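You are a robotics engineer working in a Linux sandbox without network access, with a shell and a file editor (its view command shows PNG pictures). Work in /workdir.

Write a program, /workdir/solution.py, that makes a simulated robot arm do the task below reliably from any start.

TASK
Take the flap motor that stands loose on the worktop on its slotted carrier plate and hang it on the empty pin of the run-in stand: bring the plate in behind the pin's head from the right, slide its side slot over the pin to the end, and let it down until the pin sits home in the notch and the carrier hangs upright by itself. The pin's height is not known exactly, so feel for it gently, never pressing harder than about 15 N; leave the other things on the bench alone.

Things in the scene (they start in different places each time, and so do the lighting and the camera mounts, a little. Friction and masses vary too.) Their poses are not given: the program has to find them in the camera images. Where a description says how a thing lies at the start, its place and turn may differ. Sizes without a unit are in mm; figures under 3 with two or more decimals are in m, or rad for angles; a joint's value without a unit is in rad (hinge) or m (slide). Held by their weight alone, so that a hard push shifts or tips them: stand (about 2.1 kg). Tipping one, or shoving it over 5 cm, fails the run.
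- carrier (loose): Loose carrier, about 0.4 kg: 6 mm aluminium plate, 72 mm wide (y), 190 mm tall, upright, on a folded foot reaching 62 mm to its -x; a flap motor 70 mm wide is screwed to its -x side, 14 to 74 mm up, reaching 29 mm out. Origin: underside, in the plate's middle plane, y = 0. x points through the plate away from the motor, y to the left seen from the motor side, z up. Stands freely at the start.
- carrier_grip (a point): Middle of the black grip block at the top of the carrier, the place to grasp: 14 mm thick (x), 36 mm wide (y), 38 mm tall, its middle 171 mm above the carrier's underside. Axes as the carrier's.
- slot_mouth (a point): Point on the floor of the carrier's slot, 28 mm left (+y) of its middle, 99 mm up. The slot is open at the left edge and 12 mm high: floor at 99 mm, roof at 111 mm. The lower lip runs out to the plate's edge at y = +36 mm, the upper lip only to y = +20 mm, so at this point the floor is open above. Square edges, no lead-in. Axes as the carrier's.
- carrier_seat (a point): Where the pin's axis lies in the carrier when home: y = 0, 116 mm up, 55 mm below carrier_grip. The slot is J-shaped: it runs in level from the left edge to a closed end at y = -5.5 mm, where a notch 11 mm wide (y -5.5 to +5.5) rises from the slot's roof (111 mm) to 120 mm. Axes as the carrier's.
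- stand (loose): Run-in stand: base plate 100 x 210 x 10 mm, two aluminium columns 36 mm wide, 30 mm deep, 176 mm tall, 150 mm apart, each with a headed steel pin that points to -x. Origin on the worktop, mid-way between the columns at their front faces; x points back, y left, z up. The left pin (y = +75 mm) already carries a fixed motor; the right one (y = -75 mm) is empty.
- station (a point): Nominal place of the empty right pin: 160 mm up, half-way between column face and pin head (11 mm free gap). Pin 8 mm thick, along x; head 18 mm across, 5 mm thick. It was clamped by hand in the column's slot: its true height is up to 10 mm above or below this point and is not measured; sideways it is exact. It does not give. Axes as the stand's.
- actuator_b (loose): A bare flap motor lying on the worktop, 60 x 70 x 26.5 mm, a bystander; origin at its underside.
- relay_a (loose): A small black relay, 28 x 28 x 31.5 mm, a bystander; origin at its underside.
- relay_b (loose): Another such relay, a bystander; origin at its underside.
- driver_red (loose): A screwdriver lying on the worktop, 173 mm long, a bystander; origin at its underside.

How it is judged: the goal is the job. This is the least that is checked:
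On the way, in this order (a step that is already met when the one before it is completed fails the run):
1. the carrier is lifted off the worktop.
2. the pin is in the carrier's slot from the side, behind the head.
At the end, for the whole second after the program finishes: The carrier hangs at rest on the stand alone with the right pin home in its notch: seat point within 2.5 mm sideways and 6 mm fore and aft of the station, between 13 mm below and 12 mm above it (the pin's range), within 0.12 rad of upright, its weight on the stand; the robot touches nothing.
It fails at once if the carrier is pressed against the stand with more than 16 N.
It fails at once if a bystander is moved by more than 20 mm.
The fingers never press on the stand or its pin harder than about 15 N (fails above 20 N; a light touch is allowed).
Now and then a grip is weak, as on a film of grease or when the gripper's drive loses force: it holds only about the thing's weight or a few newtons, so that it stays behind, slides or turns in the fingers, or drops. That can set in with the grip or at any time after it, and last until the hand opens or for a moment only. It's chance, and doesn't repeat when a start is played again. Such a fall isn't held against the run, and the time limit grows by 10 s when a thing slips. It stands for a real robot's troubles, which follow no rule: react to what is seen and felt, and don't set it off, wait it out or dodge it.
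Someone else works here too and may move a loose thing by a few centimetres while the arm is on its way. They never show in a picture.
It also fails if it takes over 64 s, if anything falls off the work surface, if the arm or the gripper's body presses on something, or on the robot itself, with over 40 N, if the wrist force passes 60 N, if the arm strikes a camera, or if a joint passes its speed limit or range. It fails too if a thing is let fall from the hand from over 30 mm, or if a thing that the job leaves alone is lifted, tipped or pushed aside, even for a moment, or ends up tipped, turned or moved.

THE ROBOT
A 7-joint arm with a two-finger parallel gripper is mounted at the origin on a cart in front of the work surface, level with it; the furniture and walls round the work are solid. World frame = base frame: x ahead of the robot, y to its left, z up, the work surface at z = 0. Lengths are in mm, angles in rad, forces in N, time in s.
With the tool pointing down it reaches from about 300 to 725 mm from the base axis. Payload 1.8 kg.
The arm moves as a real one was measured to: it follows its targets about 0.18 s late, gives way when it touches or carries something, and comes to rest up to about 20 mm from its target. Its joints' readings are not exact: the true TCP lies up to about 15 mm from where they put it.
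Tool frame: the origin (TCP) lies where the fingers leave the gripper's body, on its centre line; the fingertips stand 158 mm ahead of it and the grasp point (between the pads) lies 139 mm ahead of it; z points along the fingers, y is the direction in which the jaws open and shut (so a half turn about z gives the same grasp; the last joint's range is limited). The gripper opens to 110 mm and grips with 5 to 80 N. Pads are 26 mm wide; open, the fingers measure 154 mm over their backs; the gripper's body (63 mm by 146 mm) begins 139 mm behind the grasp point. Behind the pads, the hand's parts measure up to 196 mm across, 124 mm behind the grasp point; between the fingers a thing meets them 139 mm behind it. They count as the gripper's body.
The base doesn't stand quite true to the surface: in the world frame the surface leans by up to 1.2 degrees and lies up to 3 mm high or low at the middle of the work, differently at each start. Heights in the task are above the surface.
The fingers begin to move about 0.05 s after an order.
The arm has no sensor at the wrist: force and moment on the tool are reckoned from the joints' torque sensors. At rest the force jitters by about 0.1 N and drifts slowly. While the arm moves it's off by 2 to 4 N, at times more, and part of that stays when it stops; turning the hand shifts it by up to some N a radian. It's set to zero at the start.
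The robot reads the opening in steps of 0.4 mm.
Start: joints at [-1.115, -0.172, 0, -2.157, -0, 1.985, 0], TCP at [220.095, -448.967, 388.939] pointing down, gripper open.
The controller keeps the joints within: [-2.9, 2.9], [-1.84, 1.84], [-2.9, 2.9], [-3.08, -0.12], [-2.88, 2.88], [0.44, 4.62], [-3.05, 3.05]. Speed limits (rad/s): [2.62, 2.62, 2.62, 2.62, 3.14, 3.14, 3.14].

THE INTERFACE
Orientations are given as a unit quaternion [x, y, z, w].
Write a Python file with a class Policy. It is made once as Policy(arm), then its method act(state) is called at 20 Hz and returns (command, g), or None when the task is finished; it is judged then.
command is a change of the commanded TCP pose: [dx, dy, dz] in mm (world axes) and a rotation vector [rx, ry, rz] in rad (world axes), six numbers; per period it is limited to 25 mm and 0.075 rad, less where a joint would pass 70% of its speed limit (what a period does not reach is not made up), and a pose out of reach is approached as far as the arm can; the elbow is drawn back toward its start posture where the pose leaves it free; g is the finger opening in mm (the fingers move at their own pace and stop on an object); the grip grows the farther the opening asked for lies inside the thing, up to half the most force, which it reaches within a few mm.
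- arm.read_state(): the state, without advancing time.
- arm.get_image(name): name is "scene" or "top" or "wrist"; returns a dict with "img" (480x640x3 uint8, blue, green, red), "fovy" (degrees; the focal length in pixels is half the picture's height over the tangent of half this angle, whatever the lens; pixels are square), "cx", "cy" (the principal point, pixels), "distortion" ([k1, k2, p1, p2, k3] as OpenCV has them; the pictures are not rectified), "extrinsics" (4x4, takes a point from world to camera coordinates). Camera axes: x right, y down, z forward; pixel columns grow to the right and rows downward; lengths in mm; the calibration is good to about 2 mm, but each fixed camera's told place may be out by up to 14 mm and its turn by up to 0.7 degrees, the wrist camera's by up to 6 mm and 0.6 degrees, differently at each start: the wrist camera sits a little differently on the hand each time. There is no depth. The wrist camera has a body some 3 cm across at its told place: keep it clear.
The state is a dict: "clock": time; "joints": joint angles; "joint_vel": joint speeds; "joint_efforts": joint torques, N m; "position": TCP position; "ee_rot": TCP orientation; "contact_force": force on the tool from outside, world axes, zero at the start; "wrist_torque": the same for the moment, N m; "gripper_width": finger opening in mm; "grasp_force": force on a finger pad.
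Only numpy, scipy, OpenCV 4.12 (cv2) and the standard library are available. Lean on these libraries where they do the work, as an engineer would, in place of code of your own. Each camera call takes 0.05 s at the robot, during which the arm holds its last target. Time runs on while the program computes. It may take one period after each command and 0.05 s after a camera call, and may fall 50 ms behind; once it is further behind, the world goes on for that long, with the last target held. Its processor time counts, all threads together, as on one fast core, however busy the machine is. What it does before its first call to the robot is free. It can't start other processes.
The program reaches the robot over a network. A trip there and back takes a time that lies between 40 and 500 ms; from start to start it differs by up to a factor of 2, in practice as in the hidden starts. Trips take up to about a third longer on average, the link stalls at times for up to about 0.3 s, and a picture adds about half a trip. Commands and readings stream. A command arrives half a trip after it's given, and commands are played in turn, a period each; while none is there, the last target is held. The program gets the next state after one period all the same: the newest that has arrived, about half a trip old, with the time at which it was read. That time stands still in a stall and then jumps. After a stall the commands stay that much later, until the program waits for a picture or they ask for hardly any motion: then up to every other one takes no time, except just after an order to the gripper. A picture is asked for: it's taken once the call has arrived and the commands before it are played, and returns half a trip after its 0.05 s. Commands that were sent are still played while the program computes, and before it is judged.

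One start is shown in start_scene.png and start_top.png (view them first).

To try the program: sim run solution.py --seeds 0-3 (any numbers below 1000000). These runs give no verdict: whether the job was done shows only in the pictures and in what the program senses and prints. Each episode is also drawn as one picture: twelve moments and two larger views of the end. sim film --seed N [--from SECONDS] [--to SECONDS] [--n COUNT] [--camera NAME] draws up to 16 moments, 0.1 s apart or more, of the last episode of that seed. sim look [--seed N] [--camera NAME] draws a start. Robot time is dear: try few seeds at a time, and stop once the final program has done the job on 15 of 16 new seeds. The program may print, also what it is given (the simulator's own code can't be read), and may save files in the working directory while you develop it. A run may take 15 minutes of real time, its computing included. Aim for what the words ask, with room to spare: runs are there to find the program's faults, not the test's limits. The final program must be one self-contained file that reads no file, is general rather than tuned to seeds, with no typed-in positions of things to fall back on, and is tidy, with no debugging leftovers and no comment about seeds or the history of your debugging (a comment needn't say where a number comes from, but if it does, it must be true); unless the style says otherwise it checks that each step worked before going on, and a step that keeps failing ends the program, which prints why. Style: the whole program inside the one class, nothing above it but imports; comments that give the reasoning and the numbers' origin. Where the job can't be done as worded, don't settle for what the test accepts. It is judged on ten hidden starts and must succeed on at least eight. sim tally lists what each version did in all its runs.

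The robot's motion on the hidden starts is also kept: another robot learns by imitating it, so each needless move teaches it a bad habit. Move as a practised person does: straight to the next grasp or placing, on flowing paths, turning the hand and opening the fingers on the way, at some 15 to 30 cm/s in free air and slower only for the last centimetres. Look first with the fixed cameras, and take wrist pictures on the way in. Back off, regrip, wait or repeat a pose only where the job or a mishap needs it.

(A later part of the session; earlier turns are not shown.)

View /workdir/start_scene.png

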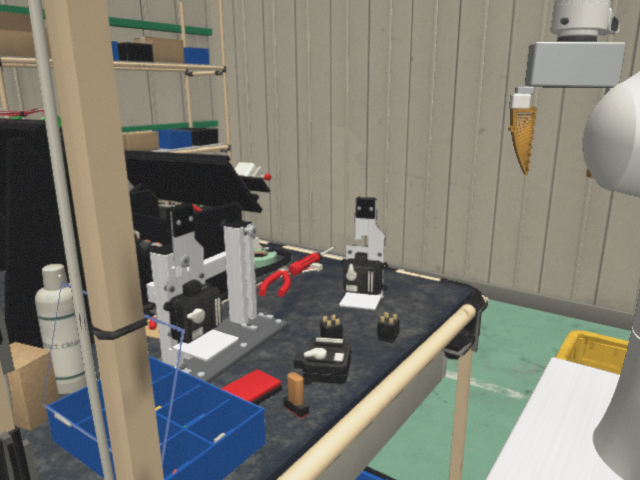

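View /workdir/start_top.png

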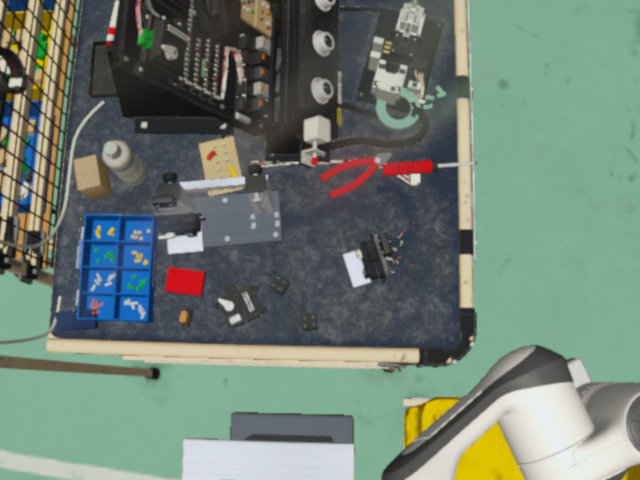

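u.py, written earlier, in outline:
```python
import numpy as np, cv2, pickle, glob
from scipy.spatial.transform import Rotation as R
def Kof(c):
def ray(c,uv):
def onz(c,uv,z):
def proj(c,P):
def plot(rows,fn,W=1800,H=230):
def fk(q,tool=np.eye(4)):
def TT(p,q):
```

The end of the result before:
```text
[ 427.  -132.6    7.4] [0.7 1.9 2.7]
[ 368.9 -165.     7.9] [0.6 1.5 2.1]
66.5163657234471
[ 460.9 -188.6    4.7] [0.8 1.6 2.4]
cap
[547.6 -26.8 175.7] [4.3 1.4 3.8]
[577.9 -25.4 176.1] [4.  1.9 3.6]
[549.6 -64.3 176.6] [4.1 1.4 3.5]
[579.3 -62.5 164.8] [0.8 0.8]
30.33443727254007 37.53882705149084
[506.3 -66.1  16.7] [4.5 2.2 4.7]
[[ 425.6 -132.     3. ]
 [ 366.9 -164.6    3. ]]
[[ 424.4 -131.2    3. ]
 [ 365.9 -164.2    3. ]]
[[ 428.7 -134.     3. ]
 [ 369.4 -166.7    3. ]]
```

```bash
cd /workdir; cat >> u.py <<'E'
TOOL=np.eye(4);TOOL[2,3]=190.5
def jerr(L):
    out=[]
    for s,p,q in [l[:3] for l in L]:
        qq=s['joints'].copy()
        for k in range(3):
            T,J=fk(qq,TOOL); e=np.r_[(p-T[:3,3])/1000,(R.from_quat(q)*R.from_matrix(T[:3,:3]).inv()).as_rotvec()]; J[:3]/=1000
            qq=qq+np.linalg.pinv(J)@e
        out.append(qq-s['joints'])
    return np.array(out)
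E
python3 -c "
from u import *
L,P=pickle.load(open('d/ex1.pkl','rb'))
t=np.array([l[0]['clock'] for l in L]); g=lambda k:np.array([l[0][k] for l in L])
e=jerr(L); v=g('joint_vel'); e[:,0]+=e[:,2]; v[:,0]+=v[:,2]
plot([('j%d err, vel*0.2'%(i+1),t,np.c_[np.clip(e[:,i],-.04,.04),np.clip(v[:,i]*.2,-.04,.04)]) for i in (0,1,3,4,5,6)]+[('q',t,g('joints')[:,[0,2]])],'p.png')
"
```

View /workdir/p.png

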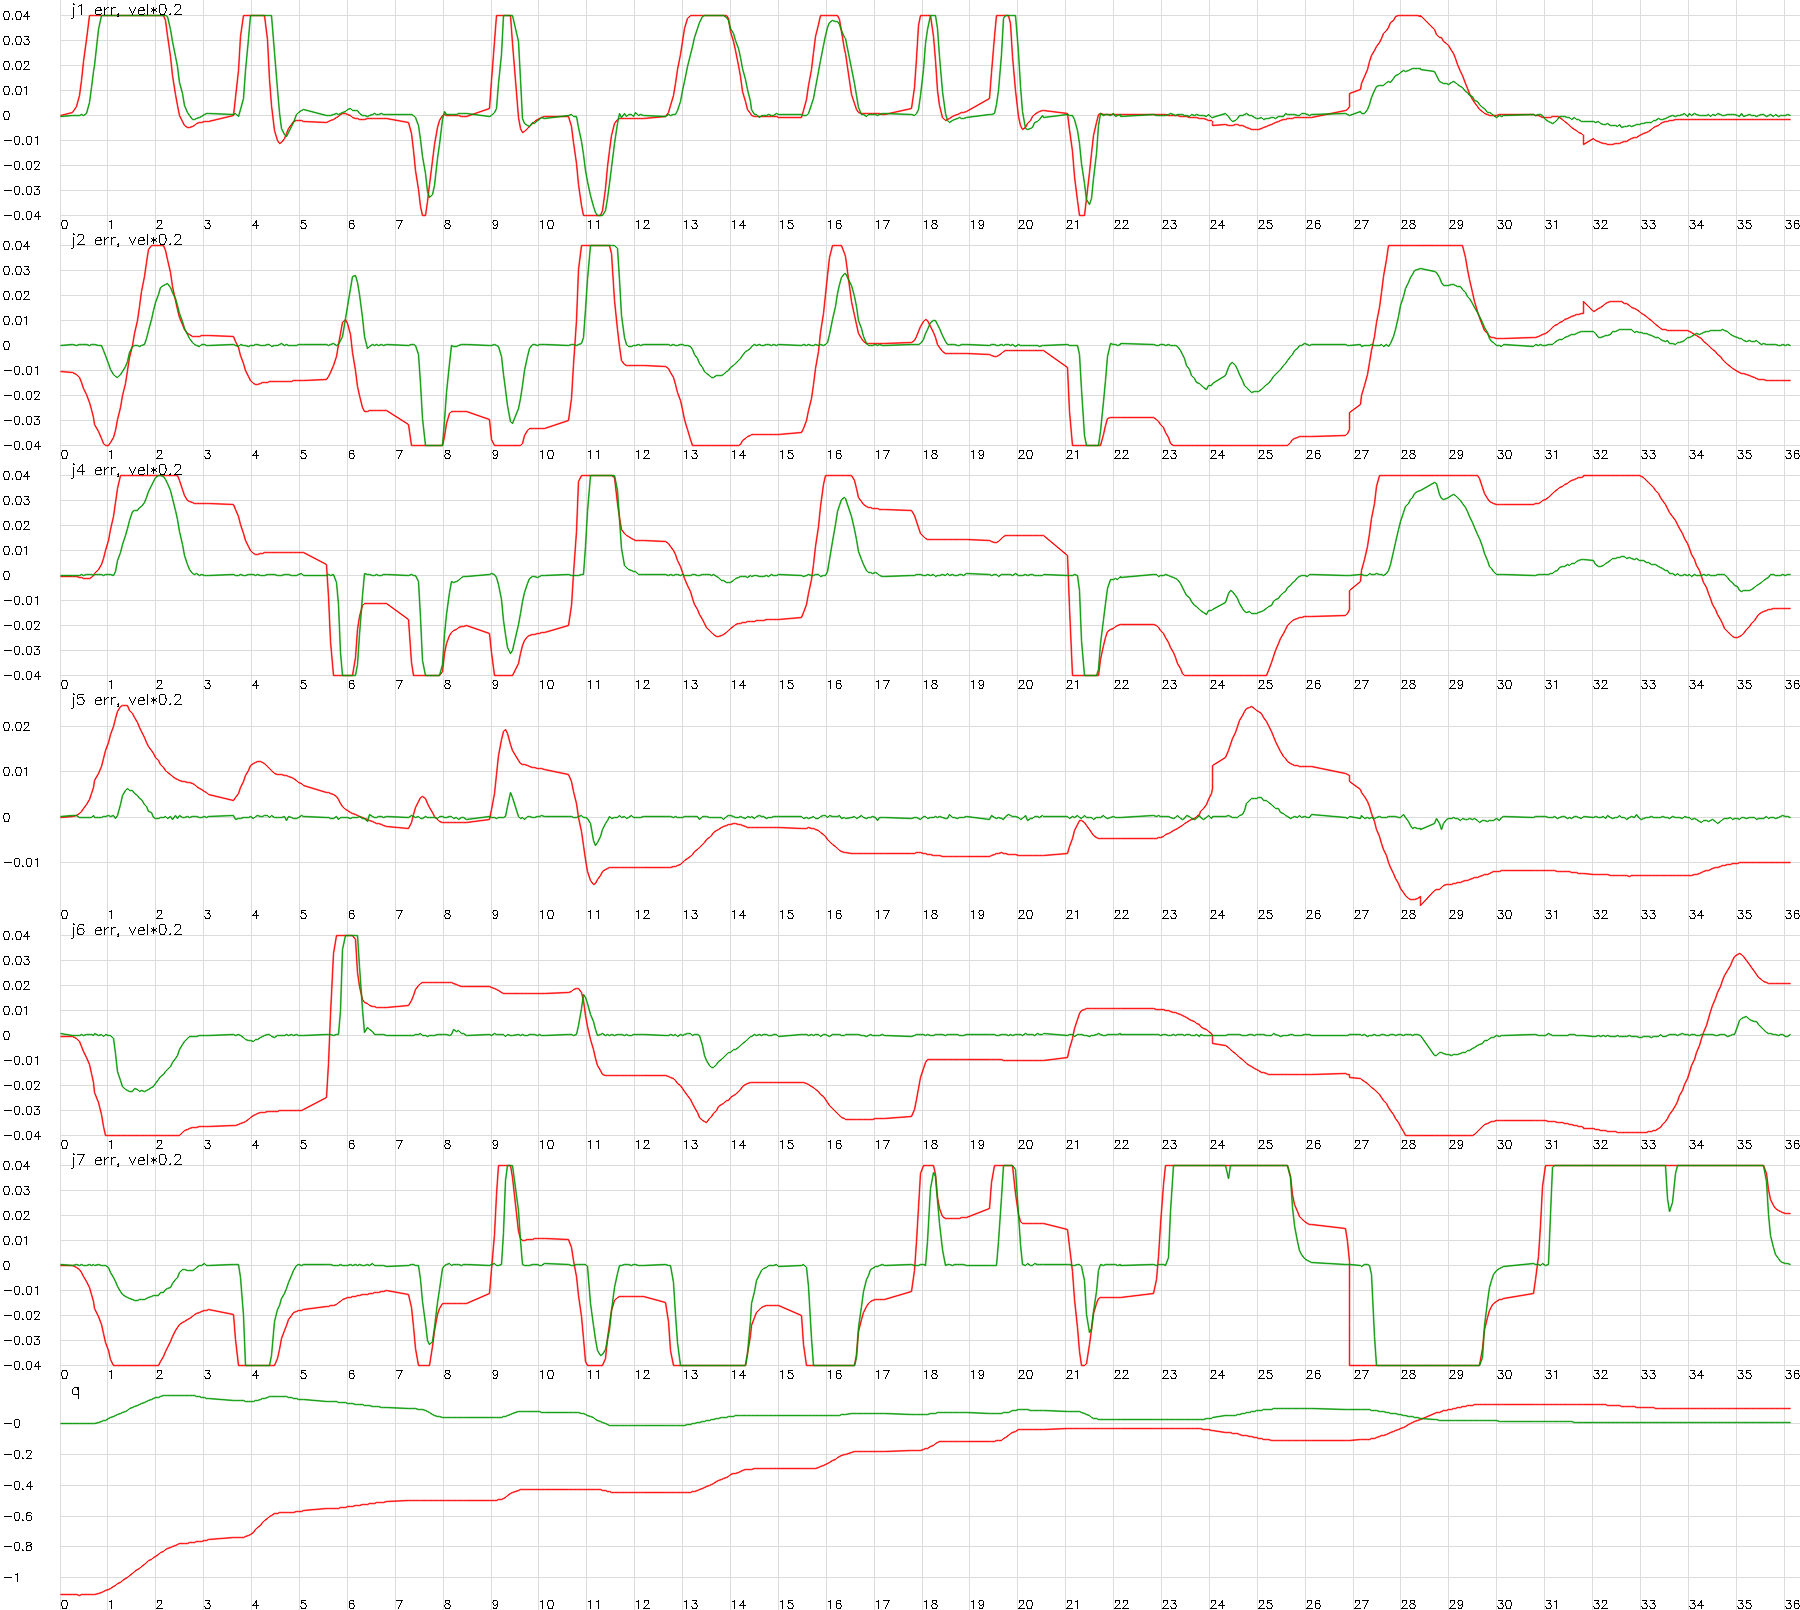

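```bash
cd /workdir; cat > id1.py <<'E'
from u import *
import sys
np.set_printoptions(suppress=True,precision=2,linewidth=150)
L,P=pickle.load(open('d/ex1.pkl','rb'))
t=np.array([l[0]['clock'] for l in L]); g=lambda k:np.array([l[0][k] for l in L])
sh=2
L2=[(L[i][0],L[max(i-sh,0)][1],L[max(i-sh,0)][2]) for i in range(len(L))]
e=jerr(L2); v=g('joint_vel'); q=g('joints')
tau=[]
for qq,ee,vv in zip(q,e,v):
    J=fk(qq,TOOL)[1]; J[:3]/=1000
    K=J.T@np.diag([750,750,750,15,15,15])@J+np.diag([40,30,50,25,35,25,10]); D=J.T@np.diag([37,37,37,2,2,2])@J+np.diag([4,6,5,5,3,2,1])
    tau.append(K@ee-D@vv)
tau=np.array(tau)
plot([('j%d tau, vel'%(i+1),t,np.c_[np.clip(tau[:,i],-4,4),np.clip(v[:,i]*30,-1,1)]) for i in range(7)],'p.png')
E
python3 id1.py
```

View /workdir/p.png

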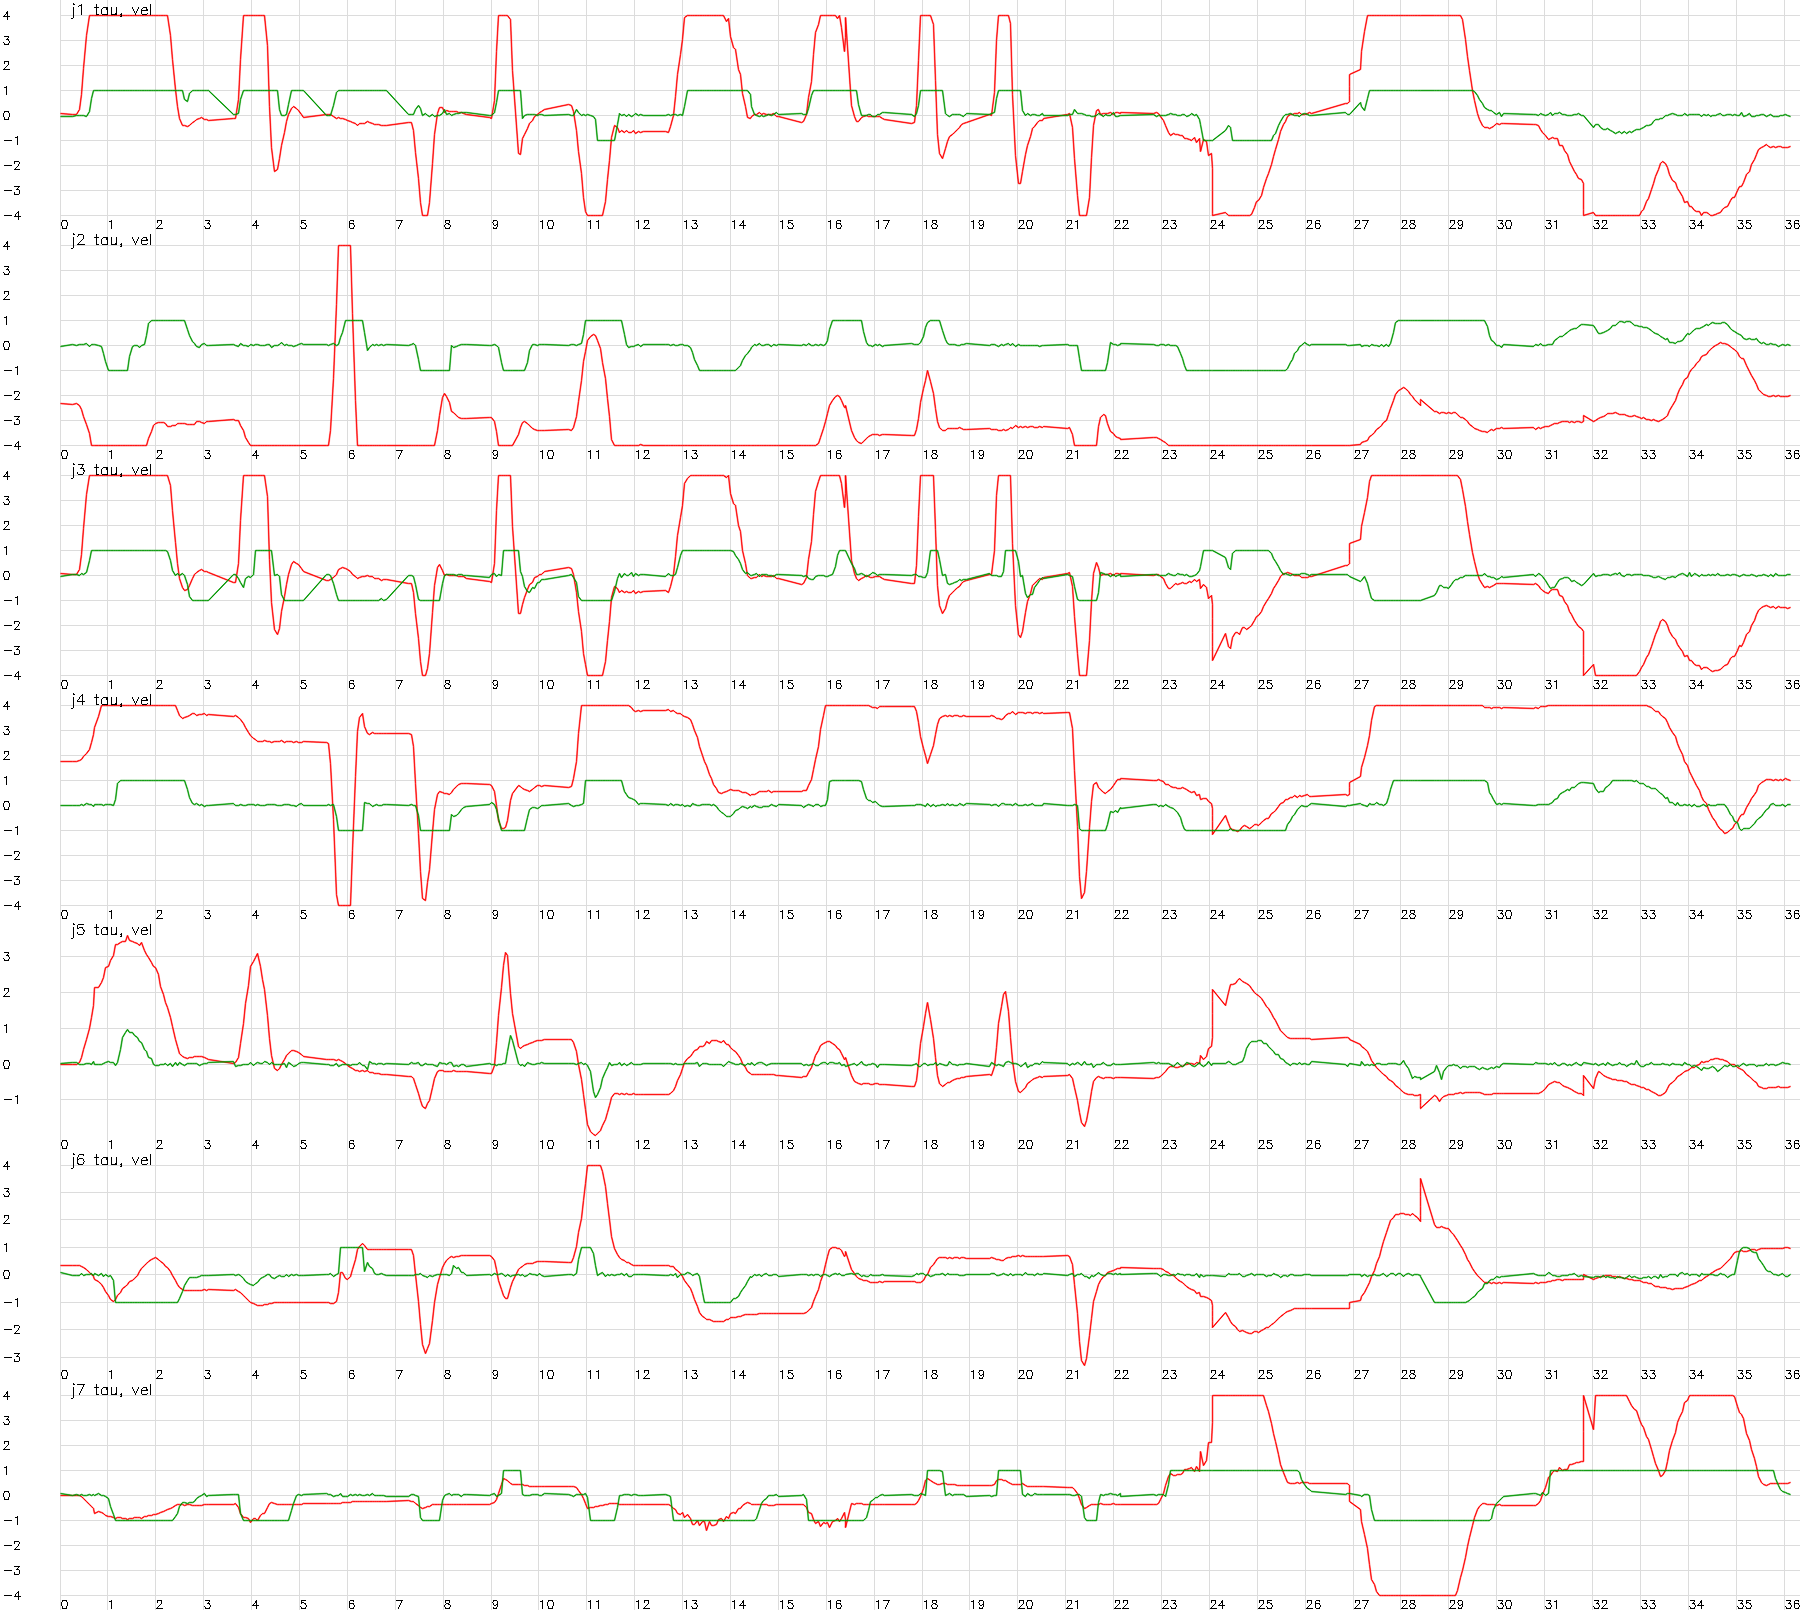

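```bash
cd /workdir; cat > ex2.py <<'E'
import numpy as np, cv2, pickle
from scipy.spatial.transform import Rotation as R
from ex1 import down
E
cat > ex2.py <<'E'
import numpy as np, cv2, pickle
from scipy.spatial.transform import Rotation as R
def down(psi,tilt=(0,0,0)): return R.from_rotvec(tilt)*R.from_euler('z',psi)*R.from_euler('x',np.pi)
class Policy:
    def __init__(s, arm):
        s.arm=arm; s.p=np.array([220.095,-448.967,388.939]); s.r=down(-1.115); s.g=110
        s.log=[]; s.pics=[]; s.gen=s.run()
    def move(s,p,r,g=None,v=200,w=1.0,T=None):
        p=np.array(p,float); p0=s.p.copy(); r0=s.r; rv=(r*r0.inv()).as_rotvec(); lin=T is not None
        T=T or max(np.linalg.norm(p-p0)/v*1.5,np.linalg.norm(rv)/w*1.5,0.4); n=int(T*20)
        if g is not None: s.g=g
        for i in range(1,n+1):
            u=i/n
            if not lin: u=u*u*(3-2*u)
            q=p0+(p-p0)*u; rr=R.from_rotvec(rv*u)*r0
            d=np.r_[q-s.p,(rr*s.r.inv()).as_rotvec()]; s.p=q; s.r=rr
            yield d
    def settle(s,p,r,n):
        for i in range(n):
            d=0.12*np.r_[p-s.st['position'],(r*R.from_quat(s.st['ee_rot']).inv()).as_rotvec()]
            s.p=s.p+d[:3]; s.r=R.from_rotvec(d[3:])*s.r; yield d
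    def wait(s,n):
        for i in range(n): yield np.zeros(6)
    def pic(s,*names):
        D={n:s.arm.get_image(n) for n in names}; D['st']=s.arm.read_state(); D['cmd']=s.p.copy(); s.pics.append(D)
        print(len(s.pics)-1,D['st']['clock'],D['st']['position'].round(1),D['st']['contact_force'].round(1),D['st']['gripper_width'],D['st']['grasp_force'])
    def run(s):
        r=down(0.509); p=np.array([428,-203,372.])
        yield from s.move(p+[0,0,7],r,60); yield from s.wait(4); s.pic('wrist')
        yield from s.settle(p,r,20); s.pic('wrist')
        yield from s.move(s.p-[0,0,58],s.r,v=100); yield from s.wait(4)
        yield from s.settle(p-[0,0,58],r,20); s.pic('wrist','scene')
        s.g=0; yield from s.wait(16); s.pic('wrist','scene')
        yield from s.move(s.p+[0,0,60],s.r,v=100); yield from s.wait(8); s.pic('wrist','scene')
        r=down(1.6)
        yield from s.move((530,-150,372),r); yield from s.wait(8); s.pic('wrist','scene')
        yield from s.move((535,-118,372),r); yield from s.wait(8); s.pic('wrist','scene')
        yield from s.move((505,-75,372),r); yield from s.wait(8); s.pic('wrist','scene')
        p=np.array([530,-150,372.])
        yield from s.move(p,r); yield from s.wait(8)
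        for ax in range(6):
            a=np.zeros(6); a[ax]=[15,15,15,.05,.07,.05][ax]
            for k,T in ((1,1.5),(-1,3),(0,1.5)):
                yield from s.move(p+k*a[:3],R.from_rotvec(k*a[3:])*r,T=T)
        s.pic('wrist')
        pickle.dump((s.log,s.pics),open('d/ex2.pkl','wb'))
    def act(s,st):
        s.st=st; s.log.append((st,s.p.copy(),s.r.as_quat()))
        d=next(s.gen,None)
        return None if d is None else (d,s.g)
E
sim run ex2.py --seeds 0; python3 -c "
from u import *
L,P=pickle.load(open('d/ex2.pkl','rb'))
ims=[p['wrist']['img'] for p in P]
cv2.imwrite('a.png',np.vstack([np.hstack(ims[0:3]),np.hstack(ims[3:6]),np.hstack(ims[6:9])]))
t=np.array([l[0]['clock'] for l in L]); g=lambda k:np.array([l[0][k] for l in L]); c=np.array([l[1] for l in L])
er=np.array([(R.from_quat(l[0]['ee_rot'])*R.from_quat(l[2]).inv()).as_rotvec() for l in L])
plot([('err',t,np.clip(g('position')-c,-25,20)),('rot',t,np.clip(er,-.05,.05)),('Fxy',t,g('contact_force')[:,:2]),('Fz',t,g('contact_force')[:,2]),('M',t,g('wrist_torque')),('w',t,np.c_[g('gripper_width'),g('grasp_force')])],'p.png')
"
```

View /workdir/a.png

View /workdir/p.png

```text
seed 0: ran (52.08 s)
  peaks (forces smoothed over 0.04 s; joint_speed as a share of its limit): {'wrist_N': 4.55, 'joint_speed': 0.27}
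  printed:
    0 2.7417 [ 423.6 -200.4  371.7] [-9.3 -6.7 -1.3] 60.102000000000004 0.0
    1 3.8917 [ 428.6 -203.3  371.8] [-11.1  -6.4  -1.2] 60.102000000000004 0.0
    2 6.2333 [ 426.5 -203.   314.3] [-9.  -6.2 -2.3] 60.102000000000004 0.0
    3 7.3333 [ 426.1 -202.8  314.3] [-9.3 -5.8 -2.5] 12.096 39.98691120405965
    4 8.9083 [ 424.  -201.6  364.8] [-9.9 -6.6 -4.7] 12.096 39.98965652977404
    5 11.225 [ 528.5 -149.4  355.7] [ -7.6 -13.4  -4.4] 12.096 39.98981304803692
    6 12.3167 [ 536.3 -117.   355.5] [ -5.1 -13.5  -5.7] 12.096 39.98965362187846
    7 13.4083 [512.1 -75.8 357.3] [ -7.6 -14.2  -4.3] 12.096 39.99003649781571
    8 50.7333 [ 530.7 -148.5  354.2] [ -6.4 -13.5  -4.3] 12.096 39.989485742398756
seed 0 drawn, picture: /workdir/pics/film_12_0.png
1 run
```

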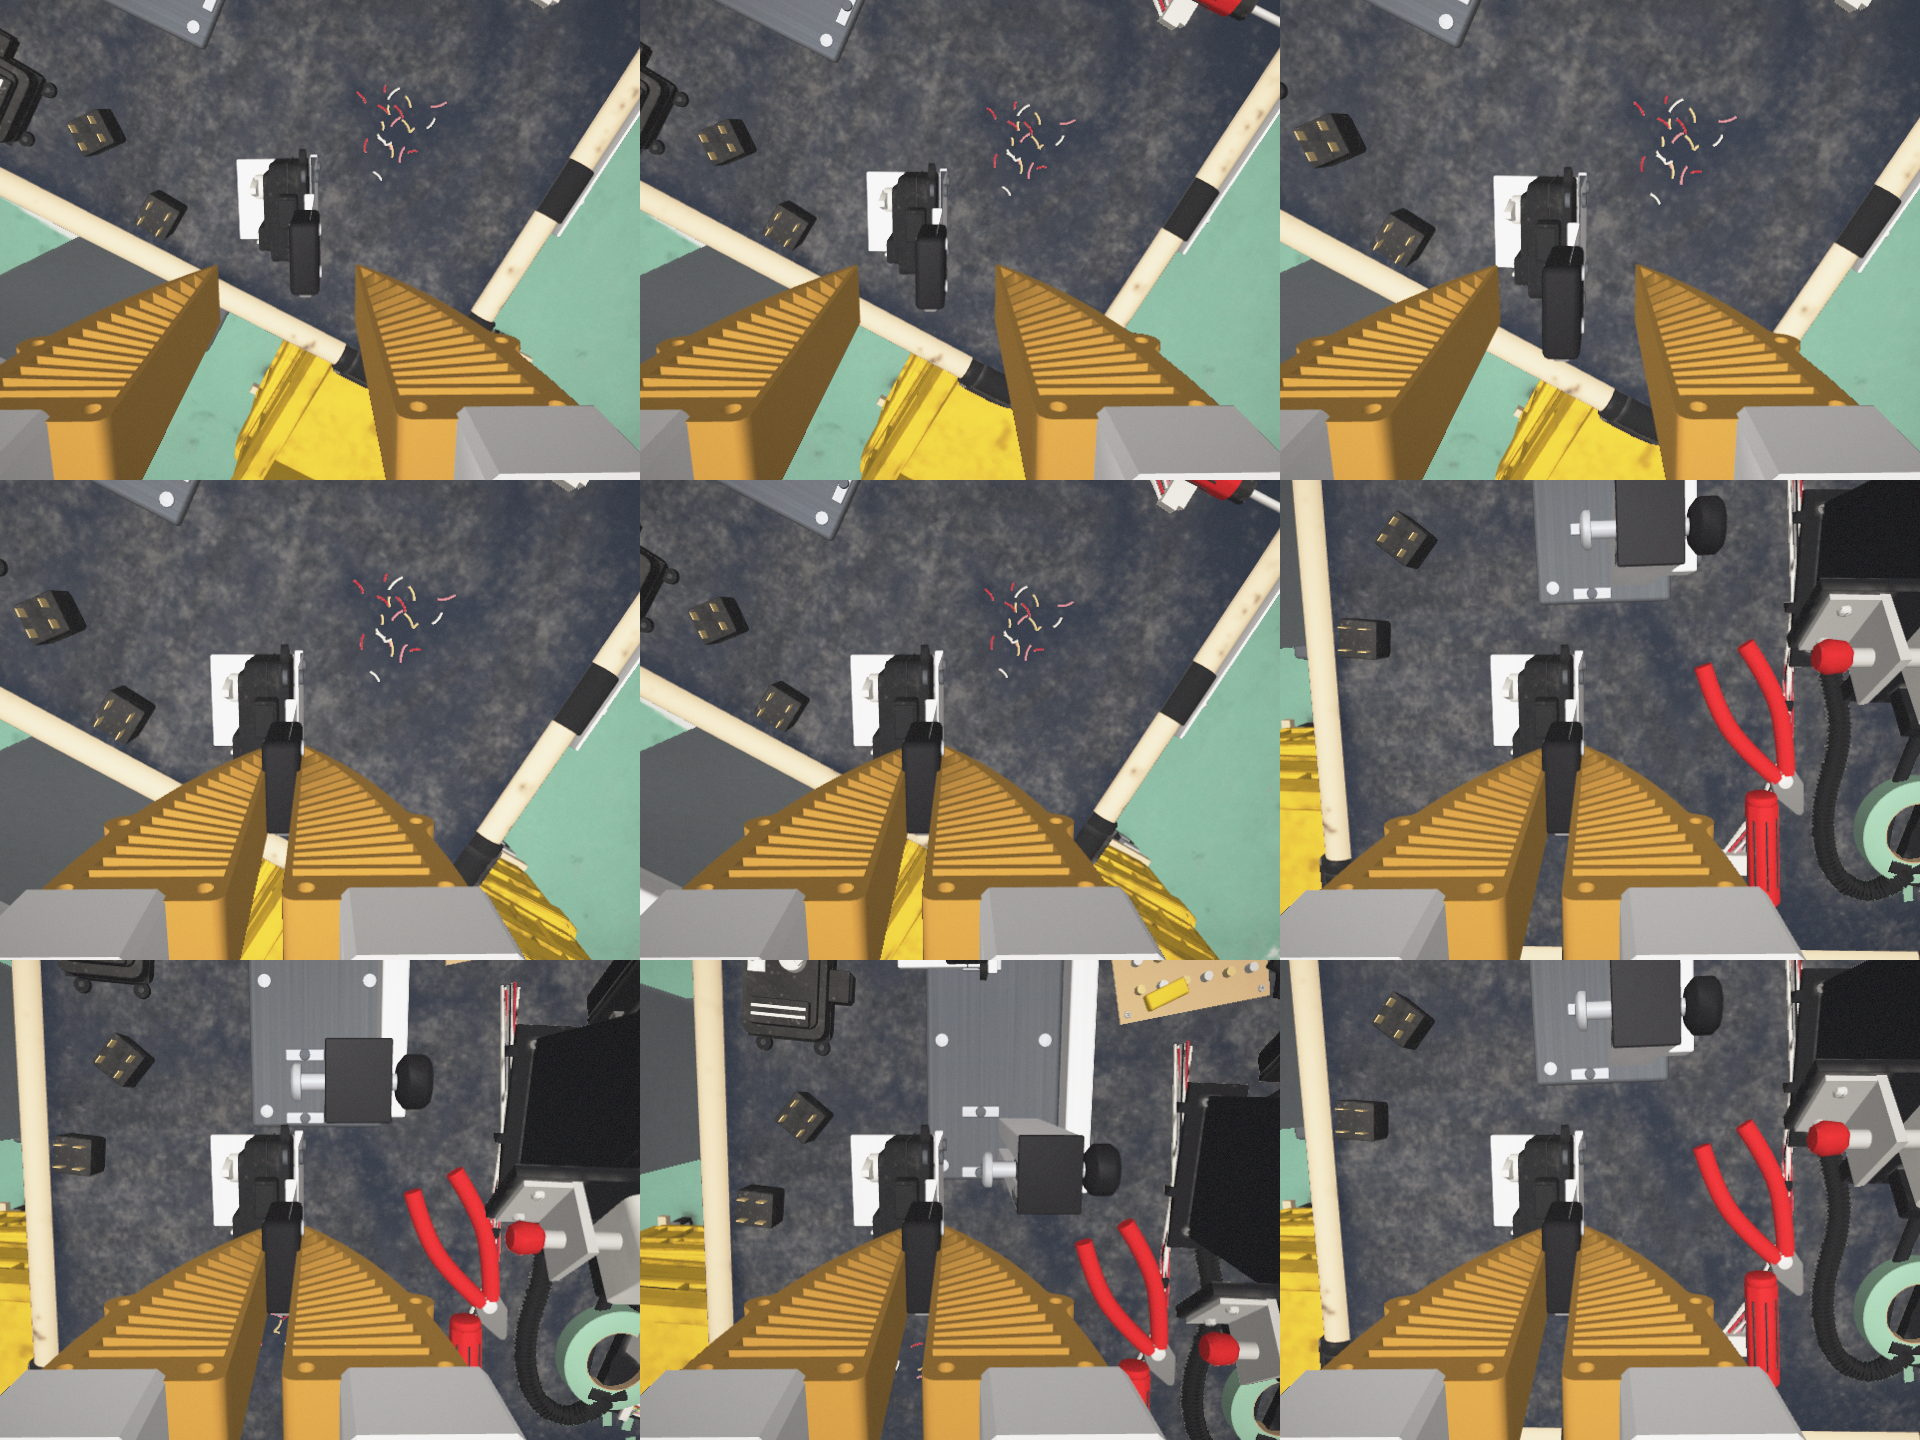

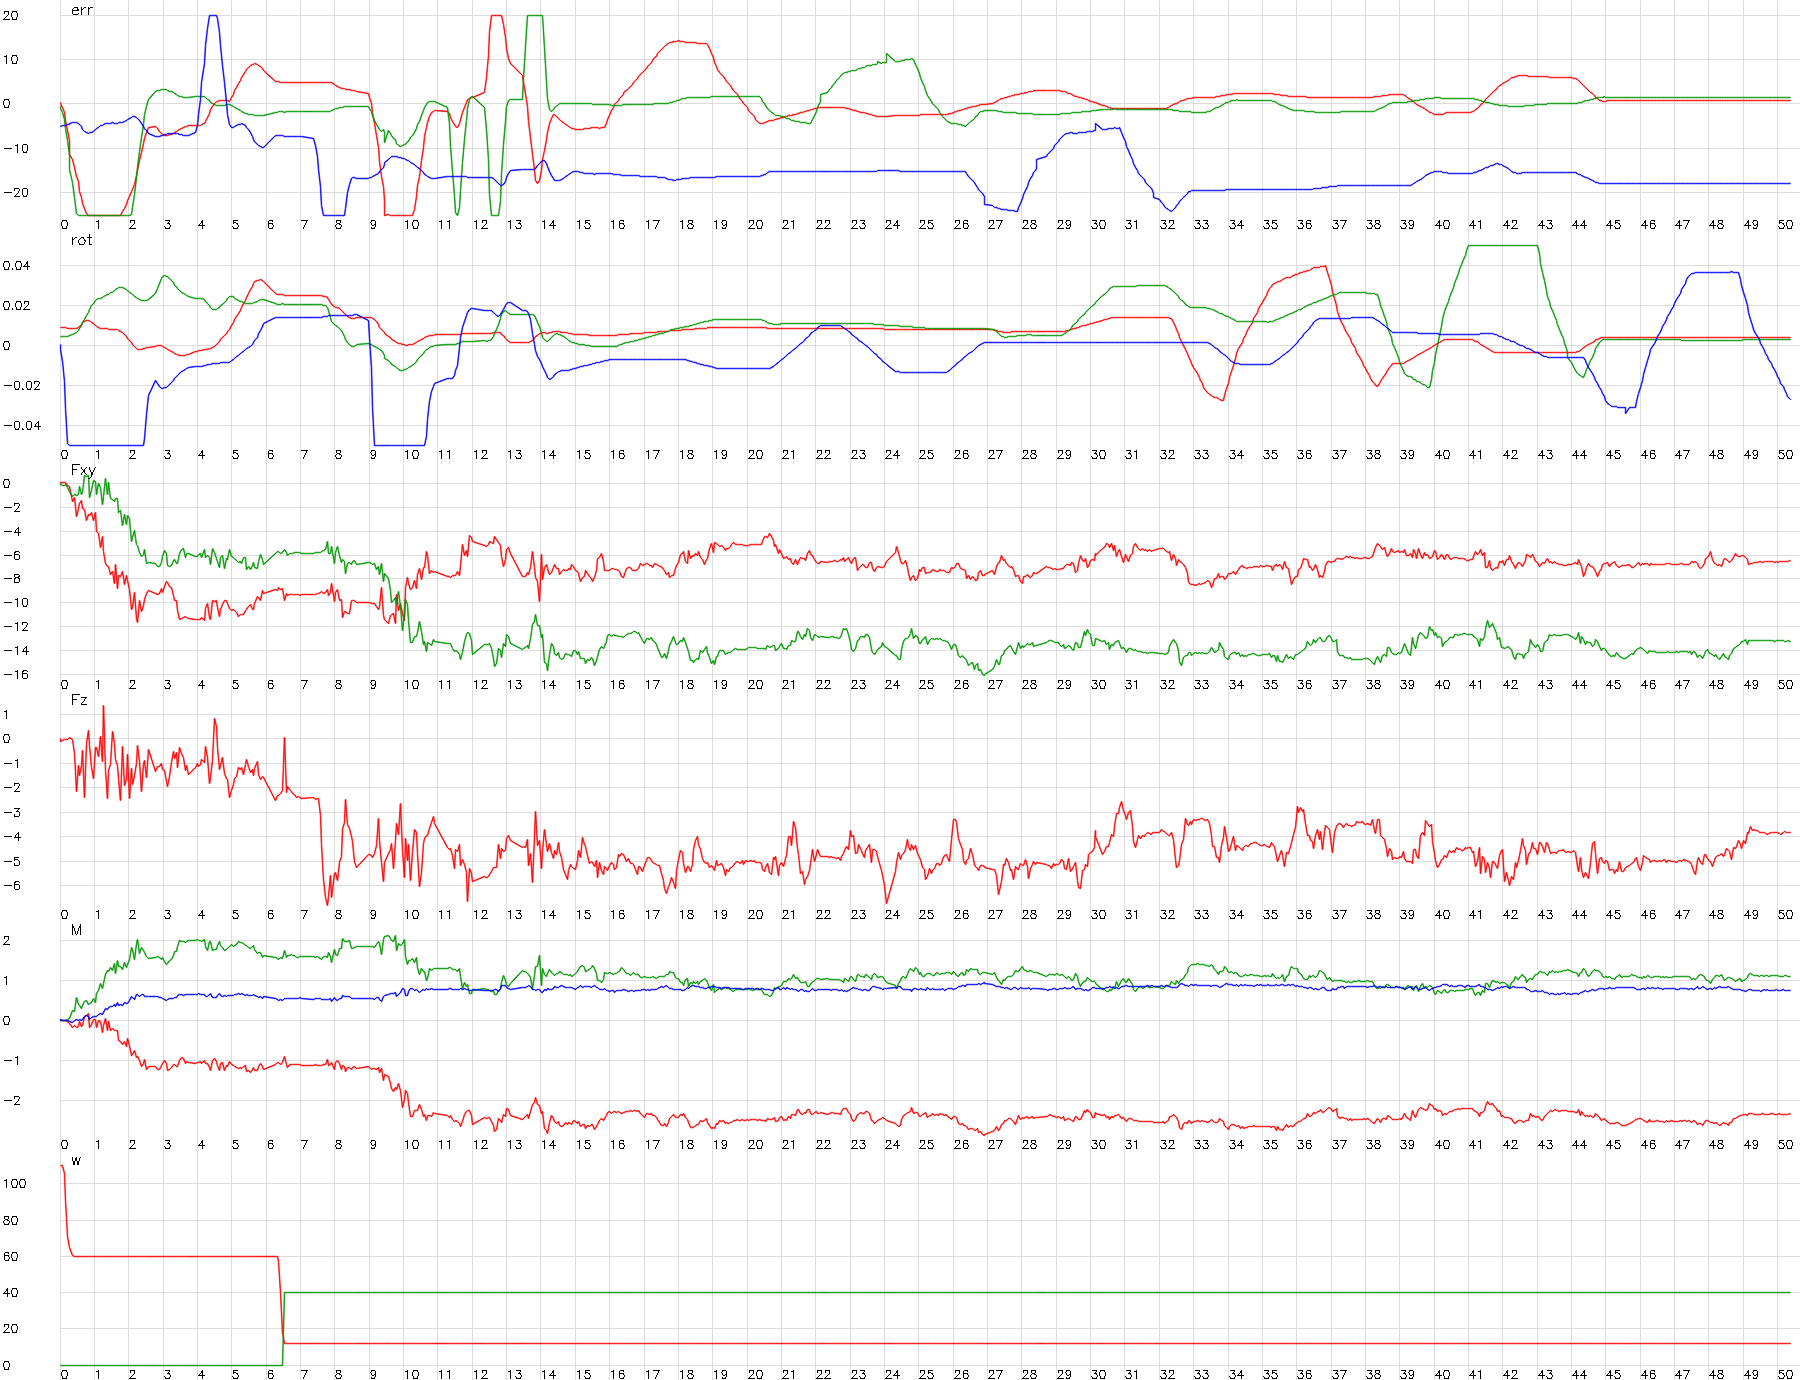

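```bash
cd /workdir; cat > id2.py <<'E'
from u import *
from scipy.optimize import least_squares
np.set_printoptions(suppress=True,precision=2,linewidth=150)
L,P=pickle.load(open('d/ex2.pkl','rb'))
t=np.array([l[0]['clock'] for l in L]); g=lambda k:np.array([l[0][k] for l in L])
L2=[(L[i][0],L[max(i-2,0)][1],L[max(i-2,0)][2]) for i in range(len(L))]
e=jerr(L2); q=g('joints'); v=(np.roll(q,-2,0)-np.roll(q,2,0))/0.2
m=(t>14.5)&(t<50); e,q,v,t=e[m],q[m],v[m],t[m]
Kq=np.array([40,30,50,25,35,25,10])
def Js(z):
    T=np.eye(4);T[2,3]=z; J=np.array([fk(x,T)[1] for x in q]); J[:,:3]/=1000; return J
def tau(kx,kr,z,lag):
    J=Js(z); K=np.einsum('nai,a,naj->nij',J,np.array([kx]*3+[kr]*3),J)+np.diag(Kq)
    return np.einsum('nij,nj->ni',K,e-lag*v)
def res(x,pr=False):
    T=tau(*x); r=[]
    for i in (0,1,3,4,5,6):
        vv=v[:,i]+(v[:,2] if i==0 else 0)
        k=abs(vv)>0.008; A=np.c_[np.ones(k.sum()),np.sign(vv[k])]; c=np.linalg.lstsq(A,T[k,i],rcond=None)[0]; r.append((T[k,i]-A@c)/c[1])
        if pr: print(i+1,c,r[-1].std().round(2))
    return np.concatenate(r)
for x in ([400,15,107,.15],[750,15,107,.15]): print(x); res(x,True)
o=least_squares(res,[400,15,107,.15],x_scale=[100,5,50,.1],loss='soft_l1',f_scale=.2); print(o.x); res(o.x,True)
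T=tau(*o.x)
plot([('j%d tau, vel'%(i+1),t,np.c_[T[:,i]-T[:,i].mean(),np.clip(v[:,i]*30,-1,1)]) for i in range(7)],'p.png')
E
python3 id2.py
```

View /workdir/p.png

```text
[400, 15, 107, 0.15]
1 [-0.22  0.91] 0.28
2 [-4.67  1.3 ] 0.22
4 [3.02 1.14] 0.24
5 [-0.05  0.91] 0.25
6 [0.47 0.97] 0.3
7 [0.07 0.53] 0.25
[750, 15, 107, 0.15]
1 [-0.44  1.64] 0.26
2 [-7.75  1.82] 0.33
4 [5.31 1.75] 0.32
5 [-0.04  0.86] 0.26
6 [0.82 0.79] 0.36
7 [0.07 0.53] 0.25
[174.58   3.11 158.08  -0.04]
1 [-0.18  0.68] 0.2
2 [-2.41  0.99] 0.15
4 [1.34 1.08] 0.18
5 [-0.09  0.94] 0.21
6 [0.01 1.04] 0.28
7 [0.05 0.35] 0.22
```

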